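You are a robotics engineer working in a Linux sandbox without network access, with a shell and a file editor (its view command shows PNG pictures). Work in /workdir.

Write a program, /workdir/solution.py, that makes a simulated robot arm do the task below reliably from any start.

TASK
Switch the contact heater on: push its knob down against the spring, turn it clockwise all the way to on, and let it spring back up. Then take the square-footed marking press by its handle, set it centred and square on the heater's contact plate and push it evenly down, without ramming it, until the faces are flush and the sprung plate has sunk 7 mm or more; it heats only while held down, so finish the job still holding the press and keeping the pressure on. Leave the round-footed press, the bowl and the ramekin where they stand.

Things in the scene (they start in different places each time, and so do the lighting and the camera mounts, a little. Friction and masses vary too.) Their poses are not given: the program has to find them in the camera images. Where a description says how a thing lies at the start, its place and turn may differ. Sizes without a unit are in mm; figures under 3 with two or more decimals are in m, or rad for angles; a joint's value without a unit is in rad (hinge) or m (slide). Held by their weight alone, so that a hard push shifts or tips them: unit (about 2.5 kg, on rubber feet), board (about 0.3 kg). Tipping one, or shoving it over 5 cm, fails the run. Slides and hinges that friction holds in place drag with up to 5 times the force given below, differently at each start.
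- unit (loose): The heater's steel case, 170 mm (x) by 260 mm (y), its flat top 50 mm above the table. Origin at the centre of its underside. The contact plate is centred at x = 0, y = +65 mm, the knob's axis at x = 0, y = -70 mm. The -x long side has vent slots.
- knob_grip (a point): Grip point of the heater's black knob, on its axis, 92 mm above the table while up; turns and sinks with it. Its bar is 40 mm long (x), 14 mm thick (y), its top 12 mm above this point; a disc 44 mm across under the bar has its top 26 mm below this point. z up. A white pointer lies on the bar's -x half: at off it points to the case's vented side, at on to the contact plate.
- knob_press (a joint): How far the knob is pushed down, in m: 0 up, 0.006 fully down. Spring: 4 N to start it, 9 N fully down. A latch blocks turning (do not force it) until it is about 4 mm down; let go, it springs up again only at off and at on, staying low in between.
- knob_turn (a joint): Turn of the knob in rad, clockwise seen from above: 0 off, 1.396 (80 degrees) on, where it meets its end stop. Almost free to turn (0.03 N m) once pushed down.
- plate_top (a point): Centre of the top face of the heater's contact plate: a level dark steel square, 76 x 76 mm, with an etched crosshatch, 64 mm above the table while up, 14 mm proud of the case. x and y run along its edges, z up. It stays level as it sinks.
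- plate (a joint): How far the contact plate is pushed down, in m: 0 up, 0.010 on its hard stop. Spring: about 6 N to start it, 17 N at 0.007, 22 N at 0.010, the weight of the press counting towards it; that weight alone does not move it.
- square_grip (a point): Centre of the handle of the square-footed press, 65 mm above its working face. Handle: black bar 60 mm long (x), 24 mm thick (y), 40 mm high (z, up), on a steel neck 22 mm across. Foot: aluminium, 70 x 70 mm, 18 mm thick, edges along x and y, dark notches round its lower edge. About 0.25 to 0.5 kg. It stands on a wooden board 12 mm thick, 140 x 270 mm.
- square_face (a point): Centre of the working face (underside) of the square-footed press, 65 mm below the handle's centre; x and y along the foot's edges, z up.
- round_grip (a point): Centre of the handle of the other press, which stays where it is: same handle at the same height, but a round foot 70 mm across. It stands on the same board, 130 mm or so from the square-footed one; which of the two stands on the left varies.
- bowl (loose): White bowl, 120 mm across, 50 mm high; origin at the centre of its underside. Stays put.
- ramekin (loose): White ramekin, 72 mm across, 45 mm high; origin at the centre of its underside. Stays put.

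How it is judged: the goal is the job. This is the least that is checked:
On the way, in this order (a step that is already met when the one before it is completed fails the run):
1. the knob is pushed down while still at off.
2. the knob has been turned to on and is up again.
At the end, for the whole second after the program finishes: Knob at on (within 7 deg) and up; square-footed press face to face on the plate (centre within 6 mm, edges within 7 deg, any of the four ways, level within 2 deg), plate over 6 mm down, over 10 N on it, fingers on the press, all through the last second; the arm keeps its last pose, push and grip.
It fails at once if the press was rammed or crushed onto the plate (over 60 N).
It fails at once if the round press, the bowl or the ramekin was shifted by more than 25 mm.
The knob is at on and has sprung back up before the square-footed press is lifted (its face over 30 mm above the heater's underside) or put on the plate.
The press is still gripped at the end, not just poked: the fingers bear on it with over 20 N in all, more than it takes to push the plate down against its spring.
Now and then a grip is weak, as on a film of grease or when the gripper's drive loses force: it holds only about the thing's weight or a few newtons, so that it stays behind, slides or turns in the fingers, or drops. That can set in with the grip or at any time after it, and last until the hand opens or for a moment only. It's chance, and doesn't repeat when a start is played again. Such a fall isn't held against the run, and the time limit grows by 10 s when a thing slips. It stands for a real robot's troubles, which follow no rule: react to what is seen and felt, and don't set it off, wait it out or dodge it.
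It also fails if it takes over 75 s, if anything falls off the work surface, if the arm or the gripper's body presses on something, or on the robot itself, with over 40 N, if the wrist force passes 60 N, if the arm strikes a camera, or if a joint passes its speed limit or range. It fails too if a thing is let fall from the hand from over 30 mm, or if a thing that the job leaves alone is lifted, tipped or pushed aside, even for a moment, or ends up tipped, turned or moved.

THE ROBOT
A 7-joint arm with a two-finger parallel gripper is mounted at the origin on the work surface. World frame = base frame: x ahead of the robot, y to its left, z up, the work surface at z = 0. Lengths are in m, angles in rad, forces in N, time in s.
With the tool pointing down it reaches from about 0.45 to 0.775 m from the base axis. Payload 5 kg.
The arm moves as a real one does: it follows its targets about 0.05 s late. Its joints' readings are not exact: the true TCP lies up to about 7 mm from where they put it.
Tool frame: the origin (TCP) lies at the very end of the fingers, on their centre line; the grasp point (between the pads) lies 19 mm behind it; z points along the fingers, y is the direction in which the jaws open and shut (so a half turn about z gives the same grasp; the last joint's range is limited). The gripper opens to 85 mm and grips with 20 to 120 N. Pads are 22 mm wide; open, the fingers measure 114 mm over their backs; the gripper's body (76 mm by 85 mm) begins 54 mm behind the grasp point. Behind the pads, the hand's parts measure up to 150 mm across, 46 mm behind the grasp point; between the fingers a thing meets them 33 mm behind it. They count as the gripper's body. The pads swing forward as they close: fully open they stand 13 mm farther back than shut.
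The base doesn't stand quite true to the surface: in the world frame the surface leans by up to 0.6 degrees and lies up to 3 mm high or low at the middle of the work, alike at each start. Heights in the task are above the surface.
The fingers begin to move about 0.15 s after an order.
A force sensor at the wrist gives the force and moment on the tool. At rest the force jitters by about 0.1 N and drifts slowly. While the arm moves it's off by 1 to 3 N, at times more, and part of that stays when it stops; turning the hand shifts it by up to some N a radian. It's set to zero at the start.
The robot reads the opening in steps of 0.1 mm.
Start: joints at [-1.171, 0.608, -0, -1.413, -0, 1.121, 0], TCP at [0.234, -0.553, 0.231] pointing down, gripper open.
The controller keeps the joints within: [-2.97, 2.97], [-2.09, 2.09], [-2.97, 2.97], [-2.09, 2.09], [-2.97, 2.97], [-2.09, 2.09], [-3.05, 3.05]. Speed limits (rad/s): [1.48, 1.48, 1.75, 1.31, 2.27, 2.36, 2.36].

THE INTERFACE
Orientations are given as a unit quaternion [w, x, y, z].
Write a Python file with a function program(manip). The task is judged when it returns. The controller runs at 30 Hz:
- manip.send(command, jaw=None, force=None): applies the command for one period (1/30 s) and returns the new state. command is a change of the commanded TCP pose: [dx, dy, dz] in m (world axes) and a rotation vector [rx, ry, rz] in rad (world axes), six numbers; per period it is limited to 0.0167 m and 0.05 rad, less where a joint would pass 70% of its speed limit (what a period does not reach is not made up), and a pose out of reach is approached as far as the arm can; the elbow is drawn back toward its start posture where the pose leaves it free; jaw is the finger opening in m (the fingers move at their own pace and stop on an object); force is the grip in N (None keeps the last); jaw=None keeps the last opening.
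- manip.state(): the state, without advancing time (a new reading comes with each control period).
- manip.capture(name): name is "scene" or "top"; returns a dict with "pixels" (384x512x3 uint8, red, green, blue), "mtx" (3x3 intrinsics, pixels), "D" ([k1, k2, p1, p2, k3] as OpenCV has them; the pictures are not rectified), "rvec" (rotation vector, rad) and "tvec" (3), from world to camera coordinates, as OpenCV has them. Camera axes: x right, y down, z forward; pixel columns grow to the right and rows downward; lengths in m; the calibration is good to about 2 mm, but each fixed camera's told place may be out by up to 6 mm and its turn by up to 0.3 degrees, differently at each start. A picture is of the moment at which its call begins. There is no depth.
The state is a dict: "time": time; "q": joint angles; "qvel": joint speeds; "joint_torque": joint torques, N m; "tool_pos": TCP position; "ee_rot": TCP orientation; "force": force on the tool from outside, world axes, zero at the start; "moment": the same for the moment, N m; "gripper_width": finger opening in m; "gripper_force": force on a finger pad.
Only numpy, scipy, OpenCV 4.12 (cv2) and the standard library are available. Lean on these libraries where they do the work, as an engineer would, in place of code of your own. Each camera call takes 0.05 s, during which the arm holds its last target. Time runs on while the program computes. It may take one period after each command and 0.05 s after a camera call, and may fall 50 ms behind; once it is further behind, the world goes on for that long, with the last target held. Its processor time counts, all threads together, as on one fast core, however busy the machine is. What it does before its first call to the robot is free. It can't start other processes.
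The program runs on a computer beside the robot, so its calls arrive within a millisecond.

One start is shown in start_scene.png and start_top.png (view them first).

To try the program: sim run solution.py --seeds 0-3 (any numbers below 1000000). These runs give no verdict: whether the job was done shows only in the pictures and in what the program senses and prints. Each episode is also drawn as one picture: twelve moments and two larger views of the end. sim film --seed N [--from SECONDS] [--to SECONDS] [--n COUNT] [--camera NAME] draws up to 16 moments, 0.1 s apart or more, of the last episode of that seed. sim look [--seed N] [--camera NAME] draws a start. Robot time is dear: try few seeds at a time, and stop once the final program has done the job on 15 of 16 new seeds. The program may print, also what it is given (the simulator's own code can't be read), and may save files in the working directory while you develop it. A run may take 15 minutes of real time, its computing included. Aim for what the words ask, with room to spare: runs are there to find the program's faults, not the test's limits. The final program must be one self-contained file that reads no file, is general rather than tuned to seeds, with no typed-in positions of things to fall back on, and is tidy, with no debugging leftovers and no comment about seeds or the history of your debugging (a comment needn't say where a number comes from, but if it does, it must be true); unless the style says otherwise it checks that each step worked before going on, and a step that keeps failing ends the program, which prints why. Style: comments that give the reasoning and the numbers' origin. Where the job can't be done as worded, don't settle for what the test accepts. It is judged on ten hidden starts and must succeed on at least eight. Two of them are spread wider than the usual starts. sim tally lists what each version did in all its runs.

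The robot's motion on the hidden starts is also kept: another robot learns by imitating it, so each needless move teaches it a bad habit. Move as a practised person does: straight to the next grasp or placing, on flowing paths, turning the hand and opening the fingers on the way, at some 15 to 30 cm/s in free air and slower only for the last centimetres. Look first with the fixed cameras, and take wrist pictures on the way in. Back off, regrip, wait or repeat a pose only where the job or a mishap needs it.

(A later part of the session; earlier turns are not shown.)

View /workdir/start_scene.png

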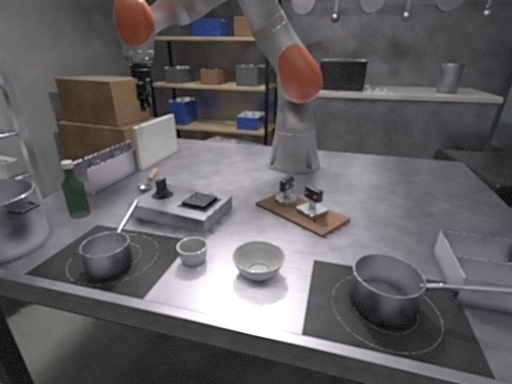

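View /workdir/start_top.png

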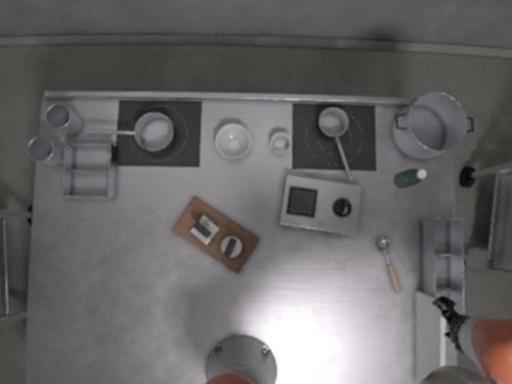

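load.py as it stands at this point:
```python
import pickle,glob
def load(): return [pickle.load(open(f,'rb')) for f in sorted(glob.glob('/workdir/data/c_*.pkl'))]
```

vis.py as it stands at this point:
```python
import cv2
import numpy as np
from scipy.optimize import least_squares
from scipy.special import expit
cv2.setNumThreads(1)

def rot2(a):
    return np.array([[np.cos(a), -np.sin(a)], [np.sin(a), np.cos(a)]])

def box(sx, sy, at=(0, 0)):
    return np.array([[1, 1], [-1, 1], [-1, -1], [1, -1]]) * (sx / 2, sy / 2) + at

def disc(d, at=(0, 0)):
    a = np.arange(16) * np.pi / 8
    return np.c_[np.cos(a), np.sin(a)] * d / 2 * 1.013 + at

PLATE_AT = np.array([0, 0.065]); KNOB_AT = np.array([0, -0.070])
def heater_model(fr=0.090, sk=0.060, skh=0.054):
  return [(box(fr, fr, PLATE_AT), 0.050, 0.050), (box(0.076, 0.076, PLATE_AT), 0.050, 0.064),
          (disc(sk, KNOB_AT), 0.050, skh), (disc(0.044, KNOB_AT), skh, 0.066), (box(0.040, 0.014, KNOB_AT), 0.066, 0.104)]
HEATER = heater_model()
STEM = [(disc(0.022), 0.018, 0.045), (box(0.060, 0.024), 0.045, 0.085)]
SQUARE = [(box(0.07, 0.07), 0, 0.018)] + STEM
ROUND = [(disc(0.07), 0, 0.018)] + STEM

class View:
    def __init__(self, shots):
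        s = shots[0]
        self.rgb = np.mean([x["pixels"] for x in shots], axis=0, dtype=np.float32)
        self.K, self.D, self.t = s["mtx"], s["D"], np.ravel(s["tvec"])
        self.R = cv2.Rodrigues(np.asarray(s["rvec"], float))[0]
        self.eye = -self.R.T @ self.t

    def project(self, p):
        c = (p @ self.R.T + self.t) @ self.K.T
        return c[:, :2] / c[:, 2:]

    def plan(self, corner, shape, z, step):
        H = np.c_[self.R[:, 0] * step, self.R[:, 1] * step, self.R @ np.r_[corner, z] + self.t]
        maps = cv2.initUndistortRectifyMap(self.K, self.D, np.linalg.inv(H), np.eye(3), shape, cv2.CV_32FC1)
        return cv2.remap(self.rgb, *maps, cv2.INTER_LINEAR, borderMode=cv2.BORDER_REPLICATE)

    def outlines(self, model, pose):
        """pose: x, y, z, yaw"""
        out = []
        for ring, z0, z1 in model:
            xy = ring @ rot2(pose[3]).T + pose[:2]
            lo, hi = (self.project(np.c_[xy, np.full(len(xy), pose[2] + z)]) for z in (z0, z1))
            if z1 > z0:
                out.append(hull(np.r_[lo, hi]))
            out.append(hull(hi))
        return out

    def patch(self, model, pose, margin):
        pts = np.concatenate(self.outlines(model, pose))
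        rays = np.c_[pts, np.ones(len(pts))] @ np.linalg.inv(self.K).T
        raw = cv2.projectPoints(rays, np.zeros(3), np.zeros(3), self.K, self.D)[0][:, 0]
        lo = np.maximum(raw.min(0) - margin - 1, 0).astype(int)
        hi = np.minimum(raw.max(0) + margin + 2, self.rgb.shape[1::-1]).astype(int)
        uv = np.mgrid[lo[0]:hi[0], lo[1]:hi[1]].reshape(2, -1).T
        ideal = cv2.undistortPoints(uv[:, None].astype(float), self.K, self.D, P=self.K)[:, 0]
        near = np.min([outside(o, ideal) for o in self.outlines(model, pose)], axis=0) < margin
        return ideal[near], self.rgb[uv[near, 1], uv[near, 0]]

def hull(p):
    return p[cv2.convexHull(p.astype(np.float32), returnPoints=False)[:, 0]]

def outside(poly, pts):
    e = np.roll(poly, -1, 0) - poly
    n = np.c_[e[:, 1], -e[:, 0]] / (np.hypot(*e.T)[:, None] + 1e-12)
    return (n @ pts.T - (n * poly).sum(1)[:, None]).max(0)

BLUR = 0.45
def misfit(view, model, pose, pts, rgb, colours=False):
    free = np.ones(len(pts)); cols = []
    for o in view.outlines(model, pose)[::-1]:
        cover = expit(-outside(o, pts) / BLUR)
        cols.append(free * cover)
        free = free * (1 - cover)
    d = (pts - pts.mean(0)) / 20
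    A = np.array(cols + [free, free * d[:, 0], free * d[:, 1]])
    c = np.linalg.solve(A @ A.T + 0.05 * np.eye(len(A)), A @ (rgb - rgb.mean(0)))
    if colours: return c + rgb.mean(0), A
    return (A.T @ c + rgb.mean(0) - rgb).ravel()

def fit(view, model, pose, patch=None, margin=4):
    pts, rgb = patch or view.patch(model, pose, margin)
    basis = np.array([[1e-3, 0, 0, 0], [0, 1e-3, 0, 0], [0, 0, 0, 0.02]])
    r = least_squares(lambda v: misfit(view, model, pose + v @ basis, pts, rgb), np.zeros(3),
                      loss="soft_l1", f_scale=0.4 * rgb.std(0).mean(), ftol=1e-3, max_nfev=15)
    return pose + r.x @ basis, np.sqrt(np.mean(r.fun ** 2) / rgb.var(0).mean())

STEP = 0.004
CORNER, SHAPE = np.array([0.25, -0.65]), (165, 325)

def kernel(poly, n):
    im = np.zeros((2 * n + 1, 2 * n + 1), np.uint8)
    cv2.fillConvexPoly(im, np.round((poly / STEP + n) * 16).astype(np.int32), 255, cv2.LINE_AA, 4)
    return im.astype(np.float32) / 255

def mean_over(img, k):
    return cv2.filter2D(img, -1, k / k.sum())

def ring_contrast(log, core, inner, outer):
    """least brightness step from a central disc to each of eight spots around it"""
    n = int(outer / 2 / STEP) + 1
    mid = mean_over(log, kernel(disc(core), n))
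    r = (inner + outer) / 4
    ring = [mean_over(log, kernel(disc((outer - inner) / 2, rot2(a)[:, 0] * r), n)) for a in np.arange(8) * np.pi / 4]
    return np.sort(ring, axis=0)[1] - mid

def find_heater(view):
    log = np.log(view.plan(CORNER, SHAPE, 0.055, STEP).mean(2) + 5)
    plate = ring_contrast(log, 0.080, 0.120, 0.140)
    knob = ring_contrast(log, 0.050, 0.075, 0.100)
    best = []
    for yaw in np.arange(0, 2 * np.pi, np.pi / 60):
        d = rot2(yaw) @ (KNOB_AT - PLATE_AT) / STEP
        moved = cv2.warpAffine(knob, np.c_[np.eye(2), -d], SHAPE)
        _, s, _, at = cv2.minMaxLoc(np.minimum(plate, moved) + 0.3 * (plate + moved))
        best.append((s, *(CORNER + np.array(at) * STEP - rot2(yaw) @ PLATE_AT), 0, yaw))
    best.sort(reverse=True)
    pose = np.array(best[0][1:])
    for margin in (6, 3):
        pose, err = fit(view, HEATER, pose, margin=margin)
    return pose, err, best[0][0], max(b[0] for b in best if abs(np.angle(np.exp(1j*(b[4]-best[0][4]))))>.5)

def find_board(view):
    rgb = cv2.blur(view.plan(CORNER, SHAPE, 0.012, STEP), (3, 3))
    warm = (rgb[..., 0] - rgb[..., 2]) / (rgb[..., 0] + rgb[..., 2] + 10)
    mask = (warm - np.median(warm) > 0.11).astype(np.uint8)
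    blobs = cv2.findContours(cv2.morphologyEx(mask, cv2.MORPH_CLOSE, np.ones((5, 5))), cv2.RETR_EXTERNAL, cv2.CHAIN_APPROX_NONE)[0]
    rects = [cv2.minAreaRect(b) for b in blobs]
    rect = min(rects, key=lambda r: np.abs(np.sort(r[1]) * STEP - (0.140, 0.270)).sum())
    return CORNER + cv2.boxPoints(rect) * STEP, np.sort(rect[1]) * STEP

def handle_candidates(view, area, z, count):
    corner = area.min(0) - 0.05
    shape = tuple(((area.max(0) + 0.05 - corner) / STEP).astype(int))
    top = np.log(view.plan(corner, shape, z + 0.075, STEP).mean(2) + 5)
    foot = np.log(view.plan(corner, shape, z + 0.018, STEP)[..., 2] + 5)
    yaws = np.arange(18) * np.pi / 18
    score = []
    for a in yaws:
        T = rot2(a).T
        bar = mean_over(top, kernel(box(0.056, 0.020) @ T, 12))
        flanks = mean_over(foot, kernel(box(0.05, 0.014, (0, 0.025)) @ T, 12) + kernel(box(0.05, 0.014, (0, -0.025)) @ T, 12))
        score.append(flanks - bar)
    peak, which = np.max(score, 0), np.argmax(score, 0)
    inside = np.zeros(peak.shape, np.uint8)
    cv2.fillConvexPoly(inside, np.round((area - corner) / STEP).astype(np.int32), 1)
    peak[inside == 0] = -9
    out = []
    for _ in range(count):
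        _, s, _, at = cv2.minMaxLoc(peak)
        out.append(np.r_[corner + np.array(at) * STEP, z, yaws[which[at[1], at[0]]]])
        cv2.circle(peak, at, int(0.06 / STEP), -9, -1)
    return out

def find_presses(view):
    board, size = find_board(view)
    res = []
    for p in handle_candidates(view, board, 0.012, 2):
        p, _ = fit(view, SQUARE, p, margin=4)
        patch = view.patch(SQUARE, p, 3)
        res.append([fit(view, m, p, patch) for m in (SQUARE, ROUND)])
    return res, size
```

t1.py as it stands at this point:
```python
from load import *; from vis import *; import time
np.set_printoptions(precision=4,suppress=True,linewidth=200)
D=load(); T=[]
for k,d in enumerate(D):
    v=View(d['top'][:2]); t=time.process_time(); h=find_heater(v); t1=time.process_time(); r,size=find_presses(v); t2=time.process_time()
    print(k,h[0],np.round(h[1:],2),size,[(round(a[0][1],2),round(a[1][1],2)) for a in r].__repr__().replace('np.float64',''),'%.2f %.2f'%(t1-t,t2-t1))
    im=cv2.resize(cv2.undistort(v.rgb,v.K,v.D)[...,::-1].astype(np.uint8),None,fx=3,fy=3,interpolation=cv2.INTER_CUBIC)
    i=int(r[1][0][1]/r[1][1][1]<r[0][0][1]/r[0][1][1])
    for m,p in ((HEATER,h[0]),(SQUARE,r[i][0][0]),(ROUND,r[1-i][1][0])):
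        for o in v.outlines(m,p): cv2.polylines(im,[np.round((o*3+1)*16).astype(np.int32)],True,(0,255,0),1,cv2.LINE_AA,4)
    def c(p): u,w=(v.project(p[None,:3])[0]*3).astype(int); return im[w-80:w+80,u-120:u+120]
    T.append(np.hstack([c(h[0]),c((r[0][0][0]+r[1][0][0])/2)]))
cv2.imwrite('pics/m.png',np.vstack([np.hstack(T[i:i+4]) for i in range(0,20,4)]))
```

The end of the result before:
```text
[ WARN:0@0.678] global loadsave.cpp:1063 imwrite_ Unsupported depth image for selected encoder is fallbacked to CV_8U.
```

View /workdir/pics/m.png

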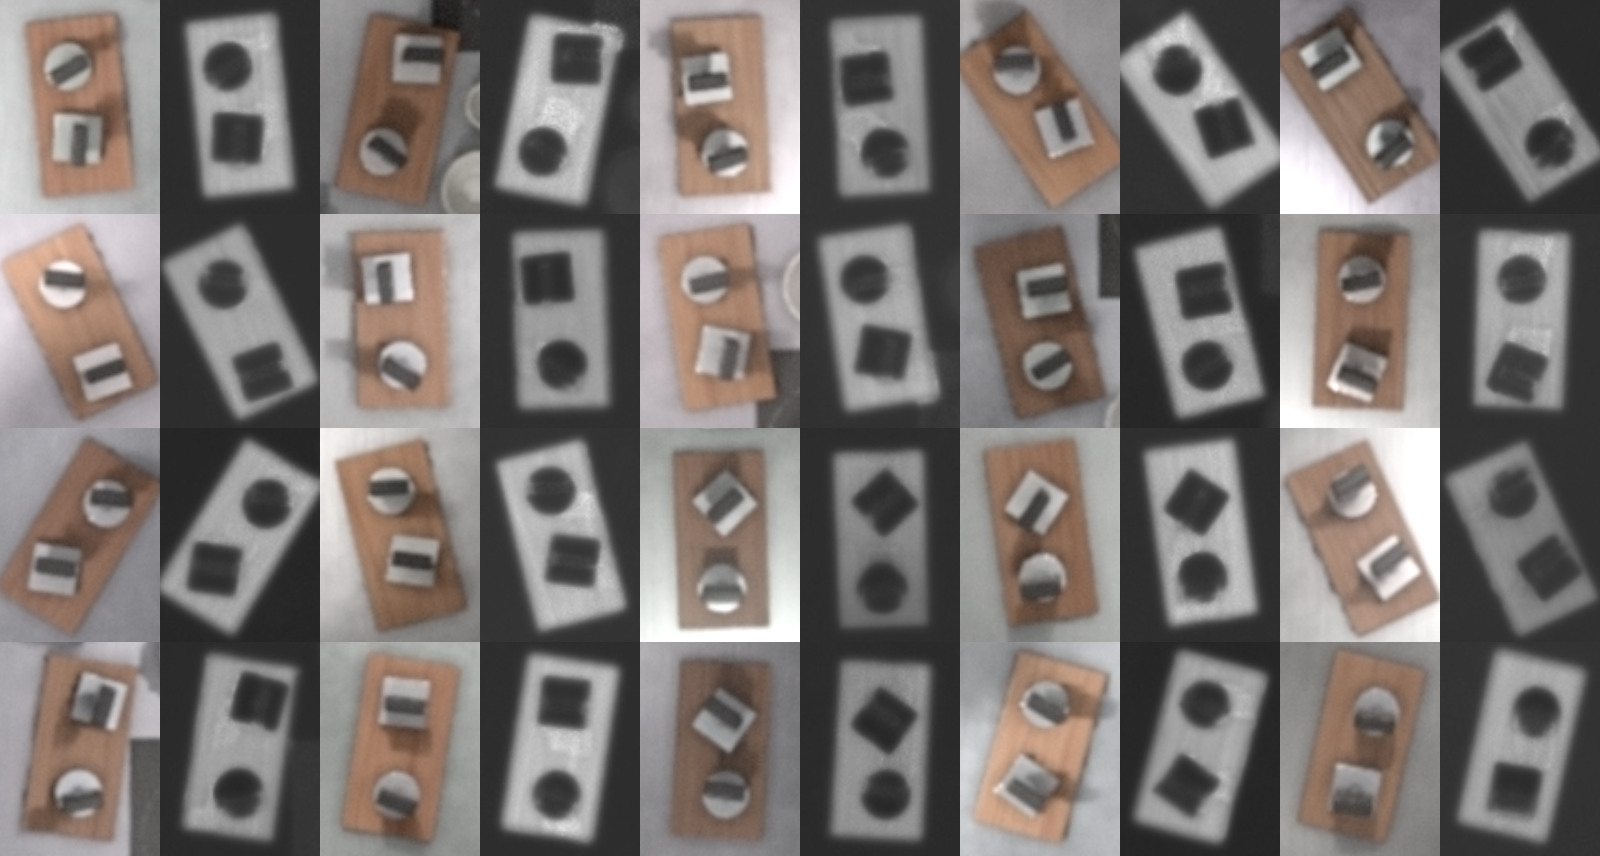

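```bash
cd /workdir; python3 - <<'E'
s=open('vis.py').read()
s=s.replace('''        self.rgb = np.mean([x["pixels"] for x in shots], axis=0, dtype=np.float32)
''','''        self.raw = np.mean([x["pixels"] for x in shots], axis=0, dtype=np.float32)
        rgb = self.raw + 5
        self.rgb = np.dstack([np.log(rgb.mean(2)), 4 * np.log(rgb[..., 0] / rgb[..., 2])])
''')
s=s.replace('np.log(view.plan(CORNER, SHAPE, 0.055, STEP).mean(2) + 5)','view.plan(CORNER, SHAPE, 0.055, STEP)[..., 0]')
s=s[:s.index('def find_board')]+'''
def find_presses(view):
    warm = cv2.blur(view.plan(CORNER, SHAPE, 0.025, STEP)[..., 1], (3, 3))
    warm -= np.median(warm)
    wood = (warm > 0.4 * np.percentile(warm, 98.5)).astype(np.uint8)
    blobs = cv2.findContours(wood, cv2.RETR_EXTERNAL, cv2.CHAIN_APPROX_SIMPLE)[0]
    board = max((cv2.convexHull(b) for b in blobs), key=cv2.contourArea)
    holes = cv2.fillConvexPoly(np.zeros_like(wood), board, 1) & (1 - wood)
    depth = cv2.GaussianBlur(cv2.distanceTransform(holes, cv2.DIST_L2, 5), (0, 0), 2)
    res = []
    for _ in range(2):
        at = cv2.minMaxLoc(depth)[3]
        cv2.circle(depth, at, int(0.06 / STEP), 0, -1)
        p = np.r_[CORNER + np.array(at) * STEP, 0.012, 0]
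        patch = view.patch(ROUND, p, 6)
        p[3] = min(np.arange(12) * np.pi / 12, key=lambda a: np.sum(misfit(view, ROUND, np.r_[p[:3], a], *patch) ** 2))
        res.append([fit(view, m, p, patch) for m in (SQUARE, ROUND)])
    return res, np.sort(cv2.minAreaRect(board)[1])*STEP
'''
open('vis.py','w').write(s)
E
sed -i 's/undistort(v.rgb/undistort(v.raw/' t1.py; OMP_NUM_THREADS=1 python3 t1.py
cat > t3.py <<'E'
from load import *; import vis; from vis import *
D=load(); V=[View(d['top']) for d in D[:10]]; P=[find_heater(v)[0] for v in V]
pa=[v.patch(HEATER,p,4) for v,p in zip(V,P)]
def sc(**k): return np.mean([fit(v,heater_model(**k),p,q)[1] for v,p,q in zip(V,P,pa)])
for f in (.086,.088,.090,.092,.094,.096): print('fr',f,sc(fr=f))
for f in (.054,.056,.058,.060,.062,.064): print('sk',f,sc(sk=f))
for f in (.0501,.052,.054,.058): print('skh',f,sc(skh=f))
E
OMP_NUM_THREADS=1 python3 t3.py
```

View /workdir/pics/m.png

```text
0 [ 0.5896 -0.1787  0.      0.2708] [0.29 0.97 0.37] [0.1422 0.2703] [((0.35), (0.48)), ((0.42), (0.25))] 0.20 0.18
1 [0.4691 0.22   0.     5.996 ] [0.34 1.22 0.59] [0.1475 0.2788] [((0.37), (0.51)), ((0.46), (0.31))] 0.23 0.16
2 [ 0.4913 -0.2992  0.      0.0462] [0.28 1.05 0.59] [0.1409 0.271 ] [((0.41), (0.54)), ((0.51), (0.38))] 0.21 0.16
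3 [0.4531 0.1903 0.     6.0376] [0.32 1.15 0.76] [0.1443 0.2733] [((0.35), (0.53)), ((0.47), (0.33))] 0.23 0.24
4 [ 0.4609 -0.1055  0.      6.1525] [0.36 1.13 0.68] [0.142  0.2707] [((0.45), (0.58)), ((0.59), (0.48))] 0.23 0.21
5 [0.5697 0.2492 0.     6.0294] [0.28 0.99 0.4 ] [0.1421 0.2685] [((0.32), (0.51)), ((0.45), (0.29))] 0.18 0.18
6 [ 0.4965 -0.2812  0.      6.1162] [0.29 1.1  0.47] [0.1427 0.2699] [((0.35), (0.53)), ((0.45), (0.31))] 0.22 0.20
7 [ 0.462  -0.2853  0.      0.2942] [0.24 0.99 0.28] [0.1499 0.2775] [((0.3), (0.48)), ((0.4), (0.24))] 0.19 0.15
8 [0.4199 0.2075 0.     0.1737] [0.28 1.44 0.43] [0.1414 0.2702] [((0.39), (0.56)), ((0.41), (0.26))] 0.20 0.18
9 [ 0.484  -0.2531  0.      0.1653] [0.26 1.23 0.65] [0.1406 0.2664] [((0.46), (0.58)), ((0.45), (0.33))] 0.21 0.16
10 [0.5346 0.2017 0.     6.0683] [0.35 0.87 0.39] [0.1429 0.2729] [((0.25), (0.48)), ((0.43), (0.29))] 0.20 0.23
11 [0.4838 0.3015 0.     6.0062] [0.25 1.22 0.47] [0.1415 0.2688] [((0.24), (0.47)), ((0.45), (0.31))] 0.19 0.20
12 [ 0.5375 -0.1823  0.      6.1381] [0.27 0.97 0.49] [0.1414 0.2678] [((0.35), (0.54)), ((0.57), (0.46))] 0.23 0.18
13 [ 0.4683 -0.2972  0.      6.0784] [0.32 1.28 0.53] [0.1414 0.271 ] [((0.27), (0.5)), ((0.46), (0.31))] 0.20 0.19
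14 [0.523  0.2109 0.     6.0058] [0.24 0.91 0.29] [0.1419 0.2699] [((0.42), (0.56)), ((0.59), (0.48))] 0.18 0.21
15 [ 0.569  -0.1282  0.      0.2085] [0.29 1.16 0.97] [0.1426 0.2698] [((0.46), (0.56)), ((0.49), (0.33))] 0.20 0.19
16 [ 0.6313 -0.2697  0.      6.1925] [0.33 1.11 0.54] [0.1441 0.2717] [((0.28), (0.47)), ((0.45), (0.31))] 0.20 0.20
17 [0.5723 0.1963 0.     6.2016] [0.36 0.7  0.33] [0.1432 0.2707] [((0.31), (0.54)), ((0.48), (0.32))] 0.26 0.17
18 [ 0.5888 -0.1966  0.      6.0247] [0.26 1.07 0.37] [0.1451 0.2723] [((0.33), (0.46)), ((0.44), (0.32))] 0.20 0.17
19 [ 0.5273 -0.1809  0.      6.0196] [0.33 0.92 0.69] [0.145 0.273] [((0.28), (0.37)), ((0.46), (0.32))] 0.19 0.22
fr 0.086 0.31606279685087607
fr 0.088 0.2853911749833643
fr 0.09 0.2637516889974591
fr 0.092 0.2547635009621082
fr 0.094 0.2590853985150232
fr 0.096 0.2742576086020335
sk 0.054 0.28215816763712886
sk 0.056 0.27162570577085077
sk 0.058 0.26603219463101874
sk 0.06 0.2637516889974591
sk 0.062 0.26351915677470933
sk 0.064 0.26487861460997264
skh 0.0501 0.2639638653856904
skh 0.052 0.2634783694878221
skh 0.054 0.2637516889974591
skh 0.058 0.2668715408590997
```

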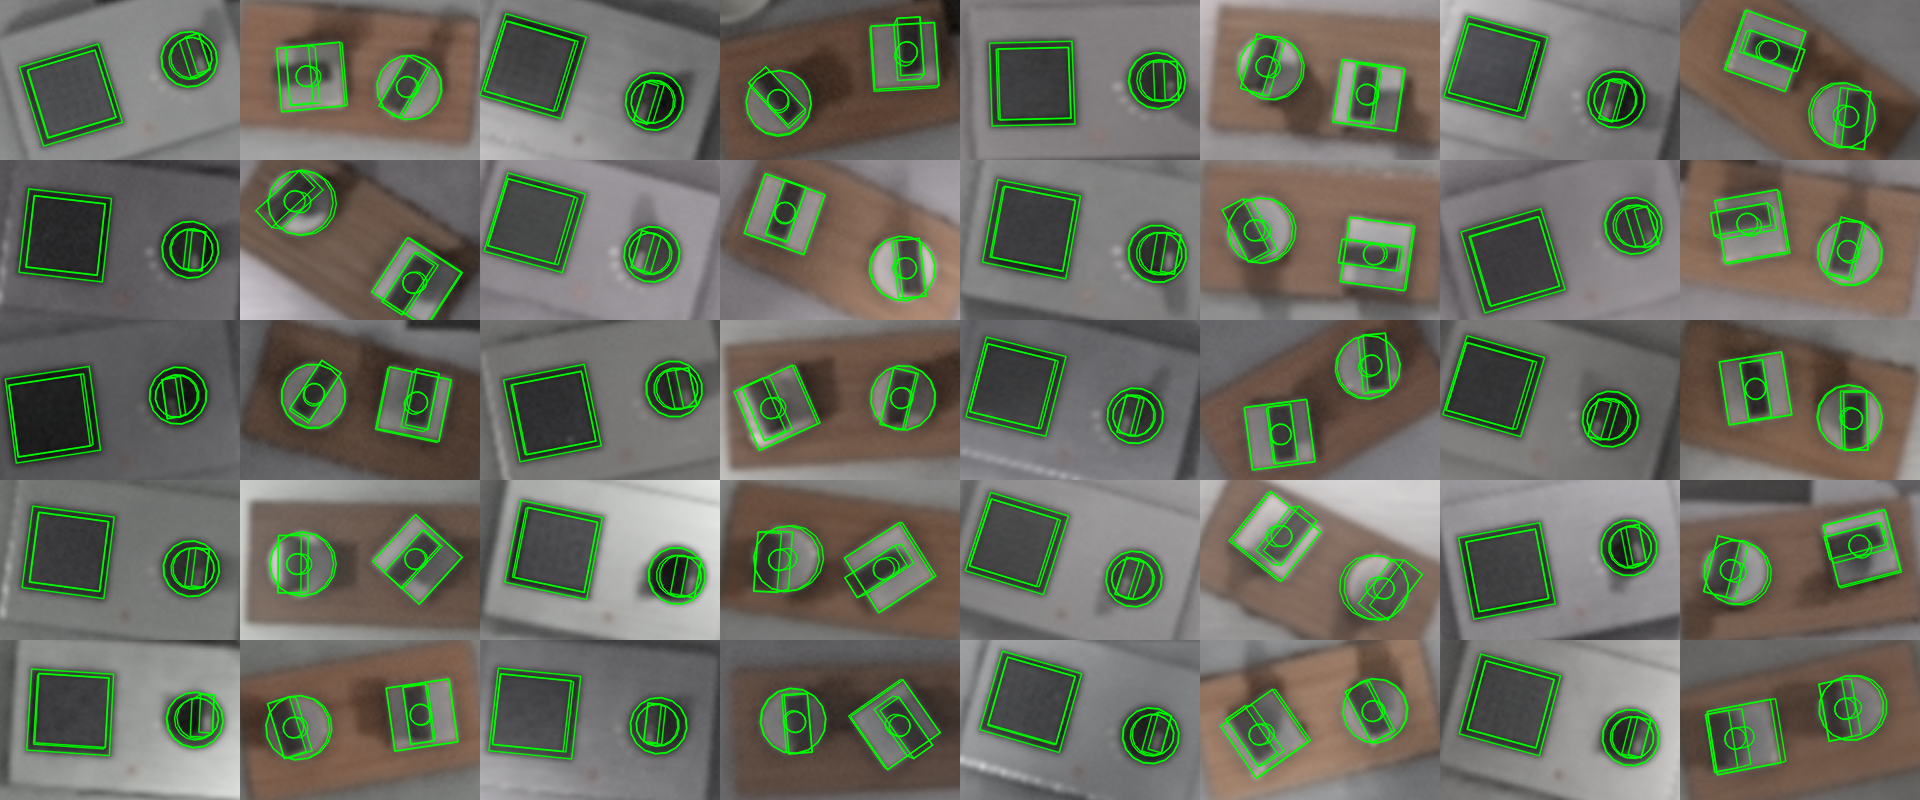

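```bash
cd /workdir; sed -i 's/fr=0.090/fr=0.092/' vis.py; cat > probe.py <<'E'
import sys,pickle,time; sys.path.insert(0,'/workdir')
from vis import *
from scipy.spatial.transform import Rotation as Ro
def program(m):
    v=View([m.capture('top') for _ in range(2)])
    h=find_heater(v)[0]; yaw=np.angle(np.exp(1j*h[3]))
    kn=h[:2]+rot2(yaw)@KNOB_AT
    s=m.state(); L=[]
    c=np.r_[s['tool_pos'],-1.171]; tag=['']
    def step(n,jaw=None,force=None):
        nonlocal c,s
        d=n-c; s=m.send([*d[:3],0,0,d[3]],jaw,force); c=n.copy()
        L.append((tag[0],c.copy(),jaw,s)); return s
    def go(g,T,**k):
        a=c.copy(); n=int(T*30)
        for i in range(1,n+1):
            u=i/n; step(a+(np.array(g)-a)*(10*u**3-15*u**4+6*u**5),**k)
    tag[0]='go'; go([*kn,0.14,yaw],2.8,jaw=0.05); go([*kn,0.077,yaw],0.8)
    tag[0]='rest'; go(c,0.3); f0=s['force'].copy()
    tag[0]='close'; j=0.05
    for i in range(60):
        j=max(0,j-0.001); n=c.copy(); f=s['force']-f0
        n[:2]+=np.clip(f[:2]*0.00003,-.001,.001); step(n,j,20)
    tag[0]='push'
    for i in range(60):
        n=c.copy(); f=s['force']-f0; n[2]-=0.0003
        if f[2]>16: break
        step(n)
    tag[0]='turn'
    for i in range(70):
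        n=c.copy(); f=s['force']-f0; n[3]-=0.025 if i<52 else 0.008
        n[:2]+=np.clip(f[:2]*0.00003,-.001,.001); step(n)
        if i>45 and abs(s['moment'][2])>0.6: break
    tag[0]='up'; go(c+[0,0,0.007,0],0.7)
    tag[0]='open'; go(c,0.5,jaw=0.05); go(c+[0,0,0.06,0],0.7)
    pickle.dump(L,open('/workdir/data/probe.pkl','wb'))
E
sim run probe.py --seeds 0; cat > show.py <<'E'
import pickle,numpy as np,sys
from scipy.spatial.transform import Rotation as Ro
np.set_printoptions(precision=2,suppress=True,linewidth=200,floatmode='fixed')
L=pickle.load(open(sys.argv[1],'rb'))
for i,(t,c,j,s) in enumerate(L):
    R=Ro.from_quat(s['ee_rot'],scalar_first=True).as_matrix(); y=np.arctan2(R[1,0],R[0,0])
    if i%(6 if t=='go' else 2)==0: print(t,'%.2f'%s['time'],c[:3]*1e3,(s['tool_pos']-c[:3])*1e3,'%.3f %.3f'%(c[3],y-c[3]),s['force'],s['moment'],j and round(j*1e3,1),'%.1f %.1f'%(s['gripper_width']*1e3,s['gripper_force']))
E
python3 show.py data/probe.pkl
```

```text
seed 0: ran (12.32 s, 0.08 s of it while the program computed)
  peaks (forces smoothed over 0.04 s; joint_speed as a share of its limit): {'wrist_N': 37.7, 'joint_speed': 0.64}
seed 0 drawn, picture: /workdir/pics/film_21_0.png
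1 run
go 0.22 [ 233.54 -552.66  231.32] [-0.00 -0.01  0.00] -1.171 -0.000 [-0.05  0.05  0.04] [0.00 0.01 0.00] 50.0 85.4 0.0
go 0.42 [ 234.63 -549.08  230.86] [-0.51 -1.48  0.14] -1.167 -0.002 [-0.79 -0.76 -0.10] [-0.04  0.03 -0.00] 50.0 75.5 0.0
go 0.62 [ 239.79 -532.22  228.67] [-1.58 -5.01  0.61] -1.145 -0.006 [-1.08 -0.87 -0.31] [-0.06  0.03 -0.00] 50.0 50.2 0.0
go 0.82 [ 250.80 -496.24  224.01] [-2.87 -9.29  1.16] -1.100 -0.012 [-2.21 -1.29  0.73] [-0.06  0.04  0.01] 50.0 49.9 0.0
go 1.02 [ 268.05 -439.86  216.71] [ -4.11 -13.50   1.73] -1.030 -0.017 [ 0.30 -0.90 -0.08] [-0.07  0.05  0.00] 50.0 49.9 0.0
go 1.22 [ 290.82 -365.43  207.08] [ -5.10 -16.96   2.20] -0.936 -0.021 [ 0.31 -0.51 -1.10] [-0.06  0.04 -0.00] 50.0 49.9 0.0
go 1.42 [ 317.58 -277.98  195.76] [ -5.73 -19.17   2.51] -0.827 -0.024 [-1.88 -0.74 -1.45] [-0.05  0.07  0.00] 50.0 49.9 0.0
go 1.62 [ 346.25 -184.26  183.62] [ -5.94 -19.90   2.61] -0.710 -0.025 [-1.64  0.94  1.01] [-0.03  0.05  0.00] 50.0 49.9 0.0
go 1.82 [374.54 -91.81 171.65] [  1.10 -21.85   4.76] -0.594 -0.024 [-0.52  0.22 -0.92] [-0.02 -0.01 -0.00] 50.0 49.9 0.0
go 2.02 [400.18  -8.02 160.80] [  1.87 -19.47   4.49] -0.489 -0.021 [-1.18  0.17  0.06] [0.02 0.05 0.01] 50.0 49.9 0.0
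go 2.22 [421.25  60.83 151.89] [  2.92 -15.84   4.01] -0.403 -0.016 [-2.82 -0.33  0.15] [0.02 0.05 0.01] 50.0 49.9 0.0
go 2.42 [436.45 110.52 145.46] [  4.19 -11.56   3.43] -0.340 -0.011 [-1.26  1.07 -0.20] [0.04 0.06 0.01] 50.0 49.9 0.0
go 2.62 [445.40 139.78 141.67] [ 5.45 -7.28  2.88] -0.304 -0.005 [-1.68  0.54 -0.40] [0.03 0.06 0.01] 50.0 49.9 0.0
go 2.82 [448.93 151.31 140.18] [ 6.45 -4.00  2.45] -0.289 -0.001 [-1.66  0.34 -0.19] [0.01 0.08 0.01] 50.0 49.9 0.0
go 3.02 [449.34 152.67 139.96] [ 6.87 -2.78  2.32] -0.287 0.000 [-1.85 -0.58  0.11] [-0.04  0.06  0.01] None 49.9 0.0
go 3.22 [449.34 152.67 130.41] [ 7.01 -2.78  6.06] -0.287 -0.000 [-2.00 -1.00  1.80] [-0.03  0.06  0.01] None 49.9 0.0
go 3.42 [449.34 152.67 103.60] [ 6.95 -2.81  8.57] -0.287 -0.000 [-2.96 -0.61  0.66] [-0.04  0.08  0.02] None 49.9 0.0
go 3.62 [449.34 152.67  81.06] [ 6.76 -2.86  5.54] -0.287 0.000 [-2.34 -0.76 -2.09] [-0.05  0.08  0.01] None 49.9 0.0
rest 3.82 [449.34 152.67  77.00] [ 6.77 -2.85  2.20] -0.287 0.000 [-1.75 -0.28 -0.22] [-0.03  0.07  0.02] None 49.9 0.0
rest 3.88 [449.34 152.67  77.00] [ 6.83 -2.83  2.24] -0.287 0.000 [-1.88 -0.48 -0.01] [-0.04  0.06  0.02] None 49.9 0.0
rest 3.95 [449.34 152.67  77.00] [ 6.86 -2.83  2.28] -0.287 0.000 [-1.94 -0.37 -0.05] [-0.04  0.07  0.01] None 49.9 0.0
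rest 4.02 [449.34 152.67  77.00] [ 6.87 -2.83  2.29] -0.287 -0.000 [-2.13 -0.32 -0.06] [-0.03  0.07  0.02] None 49.9 0.0
rest 4.08 [449.34 152.67  77.00] [ 6.87 -2.82  2.30] -0.287 -0.000 [-2.03 -0.41 -0.05] [-0.03  0.07  0.00] None 49.9 0.0
close 4.15 [449.35 152.67  77.00] [ 6.87 -2.83  2.30] -0.287 0.000 [-2.13 -0.21 -0.01] [-0.03  0.07  0.02] 48.0 49.9 0.0
close 4.22 [449.35 152.67  77.00] [ 6.87 -2.83  2.30] -0.287 -0.000 [-1.83 -0.28  0.17] [-0.04  0.08  0.01] 46.0 49.9 0.0
close 4.28 [449.36 152.68  77.00] [ 6.86 -2.83  2.30] -0.287 -0.000 [-1.92 -0.37 -0.23] [-0.03  0.08  0.02] 44.0 48.3 0.0
close 4.35 [449.36 152.69  77.00] [ 6.87 -2.83  2.30] -0.287 0.000 [-1.95 -0.46 -0.00] [-0.03  0.07  0.02] 42.0 46.3 0.0
close 4.42 [449.37 152.68  77.00] [ 6.87 -2.83  2.30] -0.287 -0.000 [-1.89 -0.23 -0.07] [-0.03  0.07  0.01] 40.0 44.4 0.0
close 4.48 [449.38 152.69  77.00] [ 6.86 -2.83  2.30] -0.287 -0.000 [-1.99 -0.31 -0.15] [-0.04  0.07  0.01] 38.0 42.3 0.0
close 4.55 [449.38 152.70  77.00] [ 6.87 -2.82  2.30] -0.287 -0.000 [-1.90 -0.28  0.01] [-0.03  0.06  0.02] 36.0 40.3 0.0
close 4.62 [449.39 152.70  77.00] [ 6.86 -2.83  2.30] -0.287 0.000 [-2.05 -0.49 -0.16] [-0.02  0.07  0.01] 34.0 38.4 0.0
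close 4.68 [449.39 152.71  77.00] [ 6.87 -2.83  2.30] -0.287 0.000 [-2.14 -0.45  0.10] [-0.04  0.08  0.02] 32.0 36.4 0.0
close 4.75 [449.39 152.71  77.00] [ 6.87 -2.83  2.30] -0.287 -0.000 [-1.95 -0.49  0.03] [-0.03  0.07  0.02] 30.0 34.3 0.0
close 4.82 [449.39 152.71  77.00] [ 6.87 -2.82  2.30] -0.287 -0.000 [-1.96 -0.35 -0.14] [-0.04  0.07  0.01] 28.0 32.4 0.0
close 4.88 [449.40 152.70  77.00] [ 6.87 -2.82  2.30] -0.287 0.000 [-2.03 -0.36 -0.07] [-0.03  0.07  0.02] 26.0 30.4 0.0
close 4.95 [449.40 152.71  77.00] [ 6.86 -2.83  2.30] -0.287 -0.000 [-1.92 -0.31 -0.11] [-0.04  0.08  0.02] 24.0 28.3 0.0
close 5.02 [449.41 152.71  77.00] [ 6.84 -2.90  2.30] -0.287 -0.000 [-2.57 -5.97  3.27] [-1.27  0.22  0.04] 22.0 26.4 2.8
close 5.08 [449.35 152.30  77.00] [ 6.75 -3.03  2.28] -0.287 -0.000 [ -3.67 -10.63   3.15] [-2.27  0.45  0.04] 20.0 24.4 5.2
close 5.15 [449.23 151.69  77.00] [ 6.71 -3.06  2.25] -0.287 -0.000 [ -4.84 -10.19   3.16] [-2.13  0.57  0.04] 18.0 22.5 4.9
close 5.22 [449.07 151.08  77.00] [ 6.69 -3.09  2.24] -0.287 -0.000 [ -4.46 -10.65   3.87] [-2.18  0.62  0.03] 16.0 20.4 5.1
close 5.28 [448.92 150.46  77.00] [ 6.68 -3.08  2.24] -0.287 -0.000 [ -4.50 -10.46   3.55] [-2.16  0.63  0.04] 14.0 18.4 5.1
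close 5.35 [448.77 149.86  77.00] [ 6.67 -3.10  2.24] -0.287 -0.000 [ -4.65 -10.08   3.90] [-2.16  0.65  0.03] 12.0 16.5 5.1
close 5.42 [448.61 149.29  77.00] [ 6.67 -3.12  2.24] -0.287 -0.000 [-4.85 -9.99  3.39] [-2.17  0.66  0.04] 10.0 14.5 5.1
close 5.48 [448.45 148.75  77.00] [ 6.72 -3.05  2.25] -0.287 -0.000 [-3.81 -5.24  3.68] [-1.10  0.52 -0.02] 8.0 13.6 19.7
close 5.55 [448.34 148.51  77.00] [ 6.80 -2.95  2.30] -0.287 -0.000 [-3.46 -2.44  3.91] [-0.50  0.46 -0.03] 6.0 13.6 19.7
close 5.62 [448.26 148.40  77.00] [ 6.85 -2.90  2.33] -0.287 -0.000 [-3.16 -1.40  3.73] [-0.29  0.38 -0.04] 4.0 13.6 19.7
close 5.68 [448.20 148.35  77.00] [ 6.88 -2.86  2.35] -0.287 -0.000 [-2.60 -1.13  3.73] [-0.22  0.27 -0.05] 2.0 13.6 19.6
close 5.75 [448.17 148.31  77.00] [ 6.90 -2.84  2.36] -0.287 -0.000 [-2.44 -0.91  3.49] [-0.15  0.24 -0.05] 0 13.6 19.6
close 5.82 [448.14 148.29  77.00] [ 6.91 -2.82  2.36] -0.287 -0.000 [-2.22 -0.56  3.60] [-0.11  0.22 -0.04] 0 13.6 19.6
close 5.88 [448.13 148.27  77.00] [ 6.92 -2.82  2.37] -0.287 -0.000 [-2.26 -0.56  3.62] [-0.08  0.19 -0.04] 0 13.6 19.6
close 5.95 [448.12 148.27  77.00] [ 6.92 -2.81  2.37] -0.287 -0.000 [-2.11 -0.49  3.48] [-0.06  0.17 -0.04] 0 13.6 19.6
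close 6.02 [448.11 148.26  77.00] [ 6.93 -2.81  2.37] -0.287 -0.000 [-2.20 -0.32  3.48] [-0.05  0.18 -0.06] 0 13.6 19.6
close 6.08 [448.10 148.26  77.00] [ 6.94 -2.81  2.38] -0.287 -0.000 [-2.05 -0.37  3.45] [-0.06  0.15 -0.06] 0 13.6 19.6
push 6.15 [448.10 148.26  76.40] [ 6.95 -2.81  2.76] -0.287 -0.000 [-2.22 -0.50  3.99] [-0.07  0.21 -0.05] None 13.6 19.7
push 6.22 [448.10 148.26  75.80] [ 6.94 -2.81  2.78] -0.287 -0.000 [-2.17 -1.00  4.38] [-0.10  0.18 -0.05] None 13.6 19.7
push 6.28 [448.10 148.26  75.20] [ 6.95 -2.81  2.77] -0.287 -0.000 [-2.55 -0.66  4.65] [-0.09  0.20 -0.06] None 13.6 19.8
push 6.35 [448.10 148.26  74.60] [ 6.95 -2.81  2.78] -0.287 -0.000 [-2.27 -0.59  5.49] [-0.10  0.21 -0.05] None 13.6 19.8
push 6.42 [448.10 148.26  74.00] [ 6.96 -2.81  2.79] -0.287 -0.000 [-2.53 -0.64  5.64] [-0.14  0.24 -0.04] None 13.6 19.9
push 6.48 [448.10 148.26  73.40] [ 6.96 -2.81  2.80] -0.287 -0.000 [-2.64 -0.83  6.38] [-0.14  0.26 -0.05] None 13.6 19.9
push 6.55 [448.10 148.26  72.80] [ 6.96 -2.81  2.80] -0.287 -0.000 [-2.79 -1.09  6.77] [-0.16  0.29 -0.05] None 13.6 20.0
push 6.62 [448.10 148.26  72.20] [ 6.96 -2.82  2.81] -0.287 -0.000 [-2.73 -0.64  7.37] [-0.15  0.31 -0.04] None 13.6 20.1
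push 6.68 [448.10 148.26  71.60] [ 6.97 -2.82  2.82] -0.287 -0.000 [-2.37 -0.87  7.88] [-0.16  0.33 -0.05] None 13.6 20.1
push 6.75 [448.10 148.26  71.00] [ 6.97 -2.82  2.83] -0.287 -0.000 [-2.74 -0.86  8.50] [-0.18  0.35 -0.03] None 13.6 20.2
turn 6.82 [448.07 148.21  70.70] [ 7.15 -2.78  2.72] -0.312 0.022 [-3.52 -2.84 23.47] [-0.56  0.67  0.03] None 13.6 22.2
turn 6.88 [448.00 148.00  70.70] [ 7.18 -2.86  2.68] -0.362 0.031 [-3.61 -8.01 24.84] [-1.83  0.74  0.24] None 13.6 22.7
turn 6.95 [447.85 147.48  70.70] [ 7.14 -2.97  2.68] -0.412 0.031 [ -5.17 -11.34  25.16] [-2.54  0.95  0.30] None 13.6 23.4
turn 7.02 [447.66 146.81  70.70] [ 7.06 -3.02  2.67] -0.462 0.031 [ -5.77 -12.61  25.49] [-2.81  1.13  0.31] None 13.6 23.9
turn 7.08 [447.43 146.06  70.70] [ 7.00 -3.04  2.65] -0.512 0.031 [ -6.40 -12.58  26.28] [-2.88  1.36  0.34] None 13.6 24.2
turn 7.15 [447.14 145.34  70.70] [ 6.95 -3.09  2.64] -0.562 0.031 [ -7.14 -12.24  27.56] [-2.90  1.59  0.34] None 13.6 24.4
turn 7.22 [446.81 144.63  70.70] [ 6.90 -3.11  2.63] -0.612 0.031 [ -8.38 -12.34  27.12] [-2.94  1.78  0.36] None 13.6 24.7
turn 7.28 [446.42 143.90  70.70] [ 6.86 -3.11  2.62] -0.662 0.031 [ -8.64 -13.08  27.69] [-2.95  1.95  0.37] None 13.6 25.0
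turn 7.35 [446.01 143.15  70.70] [ 6.80 -3.09  2.61] -0.712 0.031 [ -9.12 -12.59  28.86] [-2.84  2.15  0.36] None 13.6 25.1
turn 7.42 [445.56 142.44  70.70] [ 6.76 -3.08  2.60] -0.762 0.031 [-11.13 -11.80  29.02] [-2.72  2.37  0.37] None 13.6 25.3
turn 7.48 [445.02 141.77  70.70] [ 6.74 -3.09  2.59] -0.812 0.031 [-10.83 -11.22  29.27] [-2.64  2.49  0.37] None 13.6 25.4
turn 7.55 [444.49 141.12  70.70] [ 6.69 -3.07  2.59] -0.862 0.031 [-10.98 -10.92  29.63] [-2.55  2.64  0.37] None 13.6 25.6
turn 7.62 [443.94 140.49  70.70] [ 6.63 -3.05  2.58] -0.912 0.031 [-12.20 -10.75  29.81] [-2.45  2.82  0.38] None 13.6 25.7
turn 7.68 [443.31 139.87  70.70] [ 6.63 -3.02  2.57] -0.962 0.031 [-13.61 -10.17  30.87] [-2.30  2.97  0.39] None 13.6 25.9
turn 7.75 [442.63 139.30  70.70] [ 6.60 -3.02  2.57] -1.012 0.031 [-13.60  -9.31  31.17] [-2.14  3.04  0.39] None 13.6 25.9
turn 7.82 [441.96 138.79  70.70] [ 6.57 -3.02  2.57] -1.062 0.031 [-13.25  -8.74  31.22] [-2.06  3.16  0.39] None 13.6 26.0
turn 7.88 [441.29 138.29  70.70] [ 6.53 -2.98  2.56] -1.112 0.031 [-13.97  -8.29  32.55] [-1.94  3.30  0.40] None 13.6 26.2
turn 7.95 [440.56 137.85  70.70] [ 6.51 -2.99  2.56] -1.162 0.032 [-14.92  -7.94  32.51] [-1.79  3.45  0.39] None 13.6 26.3
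turn 8.02 [439.77 137.39  70.70] [ 6.51 -2.93  2.56] -1.212 0.032 [-15.01  -8.01  32.42] [-1.67  3.50  0.41] None 13.6 26.3
turn 8.08 [439.00 136.98  70.70] [ 6.48 -2.92  2.55] -1.262 0.032 [-14.81  -5.90  32.58] [-1.38  3.55  0.40] None 13.6 26.3
turn 8.15 [438.21 136.65  70.70] [ 6.46 -2.90  2.55] -1.312 0.032 [-16.06  -6.46  32.90] [-1.30  3.67  0.41] None 13.6 26.4
turn 8.22 [437.38 136.32  70.70] [ 6.45 -2.86  2.55] -1.362 0.032 [-16.09  -4.94  33.43] [-1.10  3.72  0.42] None 13.6 26.4
turn 8.28 [436.55 136.03  70.70] [ 6.43 -2.82  2.55] -1.412 0.032 [-15.36  -4.32  33.01] [-0.90  3.76  0.41] None 13.6 26.4
turn 8.35 [435.73 135.79  70.70] [ 6.41 -2.80  2.55] -1.462 0.032 [-16.62  -4.53  33.96] [-0.71  3.86  0.42] None 13.6 26.5
turn 8.42 [434.86 135.58  70.70] [ 6.41 -2.76  2.55] -1.512 0.032 [-16.50  -2.75  33.83] [-0.46  3.88  0.43] None 13.6 26.5
turn 8.48 [433.98 135.45  70.70] [ 6.41 -2.74  2.55] -1.562 0.032 [-16.20  -2.31  34.15] [-0.31  3.89  0.43] None 13.6 26.5
turn 8.55 [433.12 135.38  70.70] [ 6.40 -2.73  2.55] -1.595 0.017 [-15.65  -1.45  33.42] [-0.13  3.80  0.41] None 13.6 26.4
turn 8.62 [432.35 135.33  70.70] [ 6.52 -2.68  2.58] -1.611 0.011 [-12.65  -1.44  31.48] [-0.01  3.12  0.36] None 13.6 25.3
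turn 8.68 [431.75 135.28  70.70] [ 6.65 -2.63  2.62] -1.627 0.011 [-10.42  -0.04  29.23] [0.18 2.62 0.31] None 13.6 24.6
turn 8.75 [431.27 135.31  70.70] [ 6.74 -2.65  2.64] -1.643 0.011 [-8.49  0.79 28.40] [0.27 2.32 0.29] None 13.6 24.1
turn 8.82 [430.91 135.38  70.70] [ 6.77 -2.66  2.65] -1.659 0.010 [-8.34  0.42 27.77] [0.16 2.17 0.28] None 13.6 24.0
turn 8.88 [430.53 135.42  70.70] [ 6.83 -2.66  2.65] -1.675 0.010 [-7.92 -0.03 28.00] [0.10 2.08 0.26] None 13.6 23.9
turn 8.95 [430.18 135.44  70.70] [ 6.86 -2.66  2.66] -1.691 0.010 [-8.17 -0.44 27.71] [0.13 1.98 0.26] None 13.6 23.7
turn 9.02 [429.83 135.44  70.70] [ 6.89 -2.64  2.67] -1.707 0.010 [-7.17  0.05 27.62] [0.21 1.89 0.25] None 13.6 23.6
turn 9.08 [429.52 135.46  70.70] [ 6.93 -2.64  2.67] -1.723 0.010 [-6.59 -0.34 27.01] [0.15 1.67 0.32] None 13.6 23.8
up 9.15 [429.39 135.47  70.71] [ 6.89 -2.63  2.68] -1.731 0.004 [-4.76 -0.09 25.91] [0.09 1.39 0.45] None 13.6 24.7
up 9.22 [429.39 135.47  70.86] [ 6.85 -2.63  2.56] -1.731 0.001 [-4.55  0.02 23.61] [0.13 1.33 0.48] None 13.6 24.8
up 9.28 [429.39 135.47  71.34] [ 6.80 -2.61  2.28] -1.731 0.001 [-3.17  1.92 14.76] [0.41 1.07 0.46] None 13.6 23.7
up 9.35 [429.39 135.47  72.17] [ 6.75 -2.57  1.90] -1.731 0.001 [-1.38  2.94  7.68] [0.56 0.72 0.45] None 13.6 22.7
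up 9.42 [429.39 135.47  73.28] [ 6.74 -2.57  1.69] -1.731 0.001 [-1.46  3.08  7.09] [0.60 0.68 0.45] None 13.6 22.6
up 9.48 [429.39 135.47  74.51] [ 6.77 -2.63  1.60] -1.731 0.001 [-1.22  3.05  6.24] [0.61 0.65 0.44] None 13.6 22.4
up 9.55 [429.39 135.47  75.70] [ 6.75 -2.56  1.63] -1.731 0.001 [-0.93  3.28  4.95] [0.63 0.61 0.44] None 13.6 22.3
up 9.62 [429.39 135.47  76.69] [ 6.77 -2.60  1.76] -1.731 0.001 [-0.45  2.81  4.55] [0.58 0.55 0.34] None 13.6 22.4
up 9.68 [429.39 135.47  77.34] [ 6.78 -2.62  1.98] -1.731 0.000 [-0.67  3.05  3.77] [0.66 0.55 0.33] None 13.6 22.3
up 9.75 [429.39 135.47  77.65] [ 6.76 -2.56  2.19] -1.731 0.001 [-0.78  2.96  2.78] [0.65 0.52 0.34] None 13.6 22.2
up 9.82 [429.39 135.47  77.70] [ 6.74 -2.53  2.27] -1.731 0.001 [ 0.63  4.41 -3.74] [0.83 0.25 0.33] None 13.6 21.4
open 9.88 [429.39 135.47  77.70] [ 6.75 -2.54  2.26] -1.731 0.001 [ 0.93  4.37 -3.71] [0.87 0.17 0.32] 50.0 13.6 21.3
open 9.95 [429.39 135.47  77.70] [ 6.77 -2.59  2.26] -1.731 0.001 [ 0.96  3.97 -2.85] [0.74 0.16 0.32] 50.0 13.6 21.4
open 10.02 [429.39 135.47  77.70] [ 6.86 -2.71  2.29] -1.731 0.000 [ 0.53 -0.77 -0.02] [-0.06 -0.01 -0.01] 50.0 19.4 0.0
open 10.08 [429.39 135.47  77.70] [ 6.86 -2.82  2.30] -1.731 0.000 [ 0.92 -0.56 -0.12] [-0.05 -0.02 -0.00] 50.0 29.3 0.0
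open 10.15 [429.39 135.47  77.70] [ 6.86 -2.83  2.30] -1.731 -0.000 [ 0.90 -0.65 -0.05] [-0.05 -0.02 -0.00] 50.0 39.3 0.0
open 10.22 [429.39 135.47  77.70] [ 6.87 -2.83  2.30] -1.731 -0.000 [ 0.83 -0.70  0.03] [-0.04 -0.02 -0.00] 50.0 48.9 0.0
open 10.28 [429.39 135.47  77.70] [ 6.86 -2.83  2.30] -1.731 0.000 [ 1.04 -0.52 -0.06] [-0.05 -0.02 -0.00] 50.0 49.9 0.0
open 10.35 [429.39 135.47  77.76] [ 6.86 -2.83  2.25] -1.731 0.000 [ 0.89 -0.75 -0.14] [-0.05 -0.01 -0.00] None 49.9 0.0
open 10.42 [429.39 135.47  79.10] [ 6.81 -2.79  1.30] -1.731 0.000 [ 0.77 -0.49 -0.83] [-0.05 -0.01 -0.00] None 49.9 0.0
open 10.48 [429.39 135.47  83.18] [ 6.74 -2.85 -0.55] -1.731 -0.000 [ 1.22 -0.42 -1.55] [-0.03 -0.01  0.00] None 49.9 0.0
open 10.55 [429.39 135.47  90.29] [ 6.69 -2.87 -2.51] -1.731 -0.000 [ 1.19 -0.58 -1.21] [-0.05 -0.01  0.00] None 49.9 0.0
open 10.62 [429.39 135.47  99.77] [ 6.71 -2.86 -3.96] -1.731 -0.000 [ 1.36 -1.25 -1.27] [-0.04 -0.01  0.00] None 49.9 0.0
open 10.68 [429.39 135.47 110.37] [ 6.77 -2.85 -4.54] -1.731 -0.000 [ 1.68 -0.76  0.87] [-0.04 -0.03 -0.01] None 49.9 0.0
open 10.75 [429.39 135.47 120.60] [ 6.85 -2.84 -4.13] -1.731 0.000 [ 0.83 -1.47  1.14] [-0.04 -0.02 -0.00] None 49.9 0.0
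open 10.82 [429.39 135.47 129.02] [ 6.94 -2.82 -2.83] -1.731 -0.000 [ 0.72 -1.60  1.07] [-0.04 -0.03  0.01] None 49.9 0.0
open 10.88 [429.39 135.47 134.65] [ 7.00 -2.79 -0.95] -1.731 0.000 [ 1.08 -0.59  1.77] [-0.03 -0.03  0.01] None 49.9 0.0
open 10.95 [429.39 135.47 137.25] [ 7.04 -2.77  0.99] -1.731 0.000 [ 1.59 -0.75  1.19] [-0.03 -0.03  0.00] None 49.9 0.0
open 11.02 [429.39 135.47 137.70] [ 7.03 -2.80  2.27] -1.731 0.000 [ 1.28 -0.49  0.47] [-0.03 -0.02 -0.00] None 49.9 0.0
```

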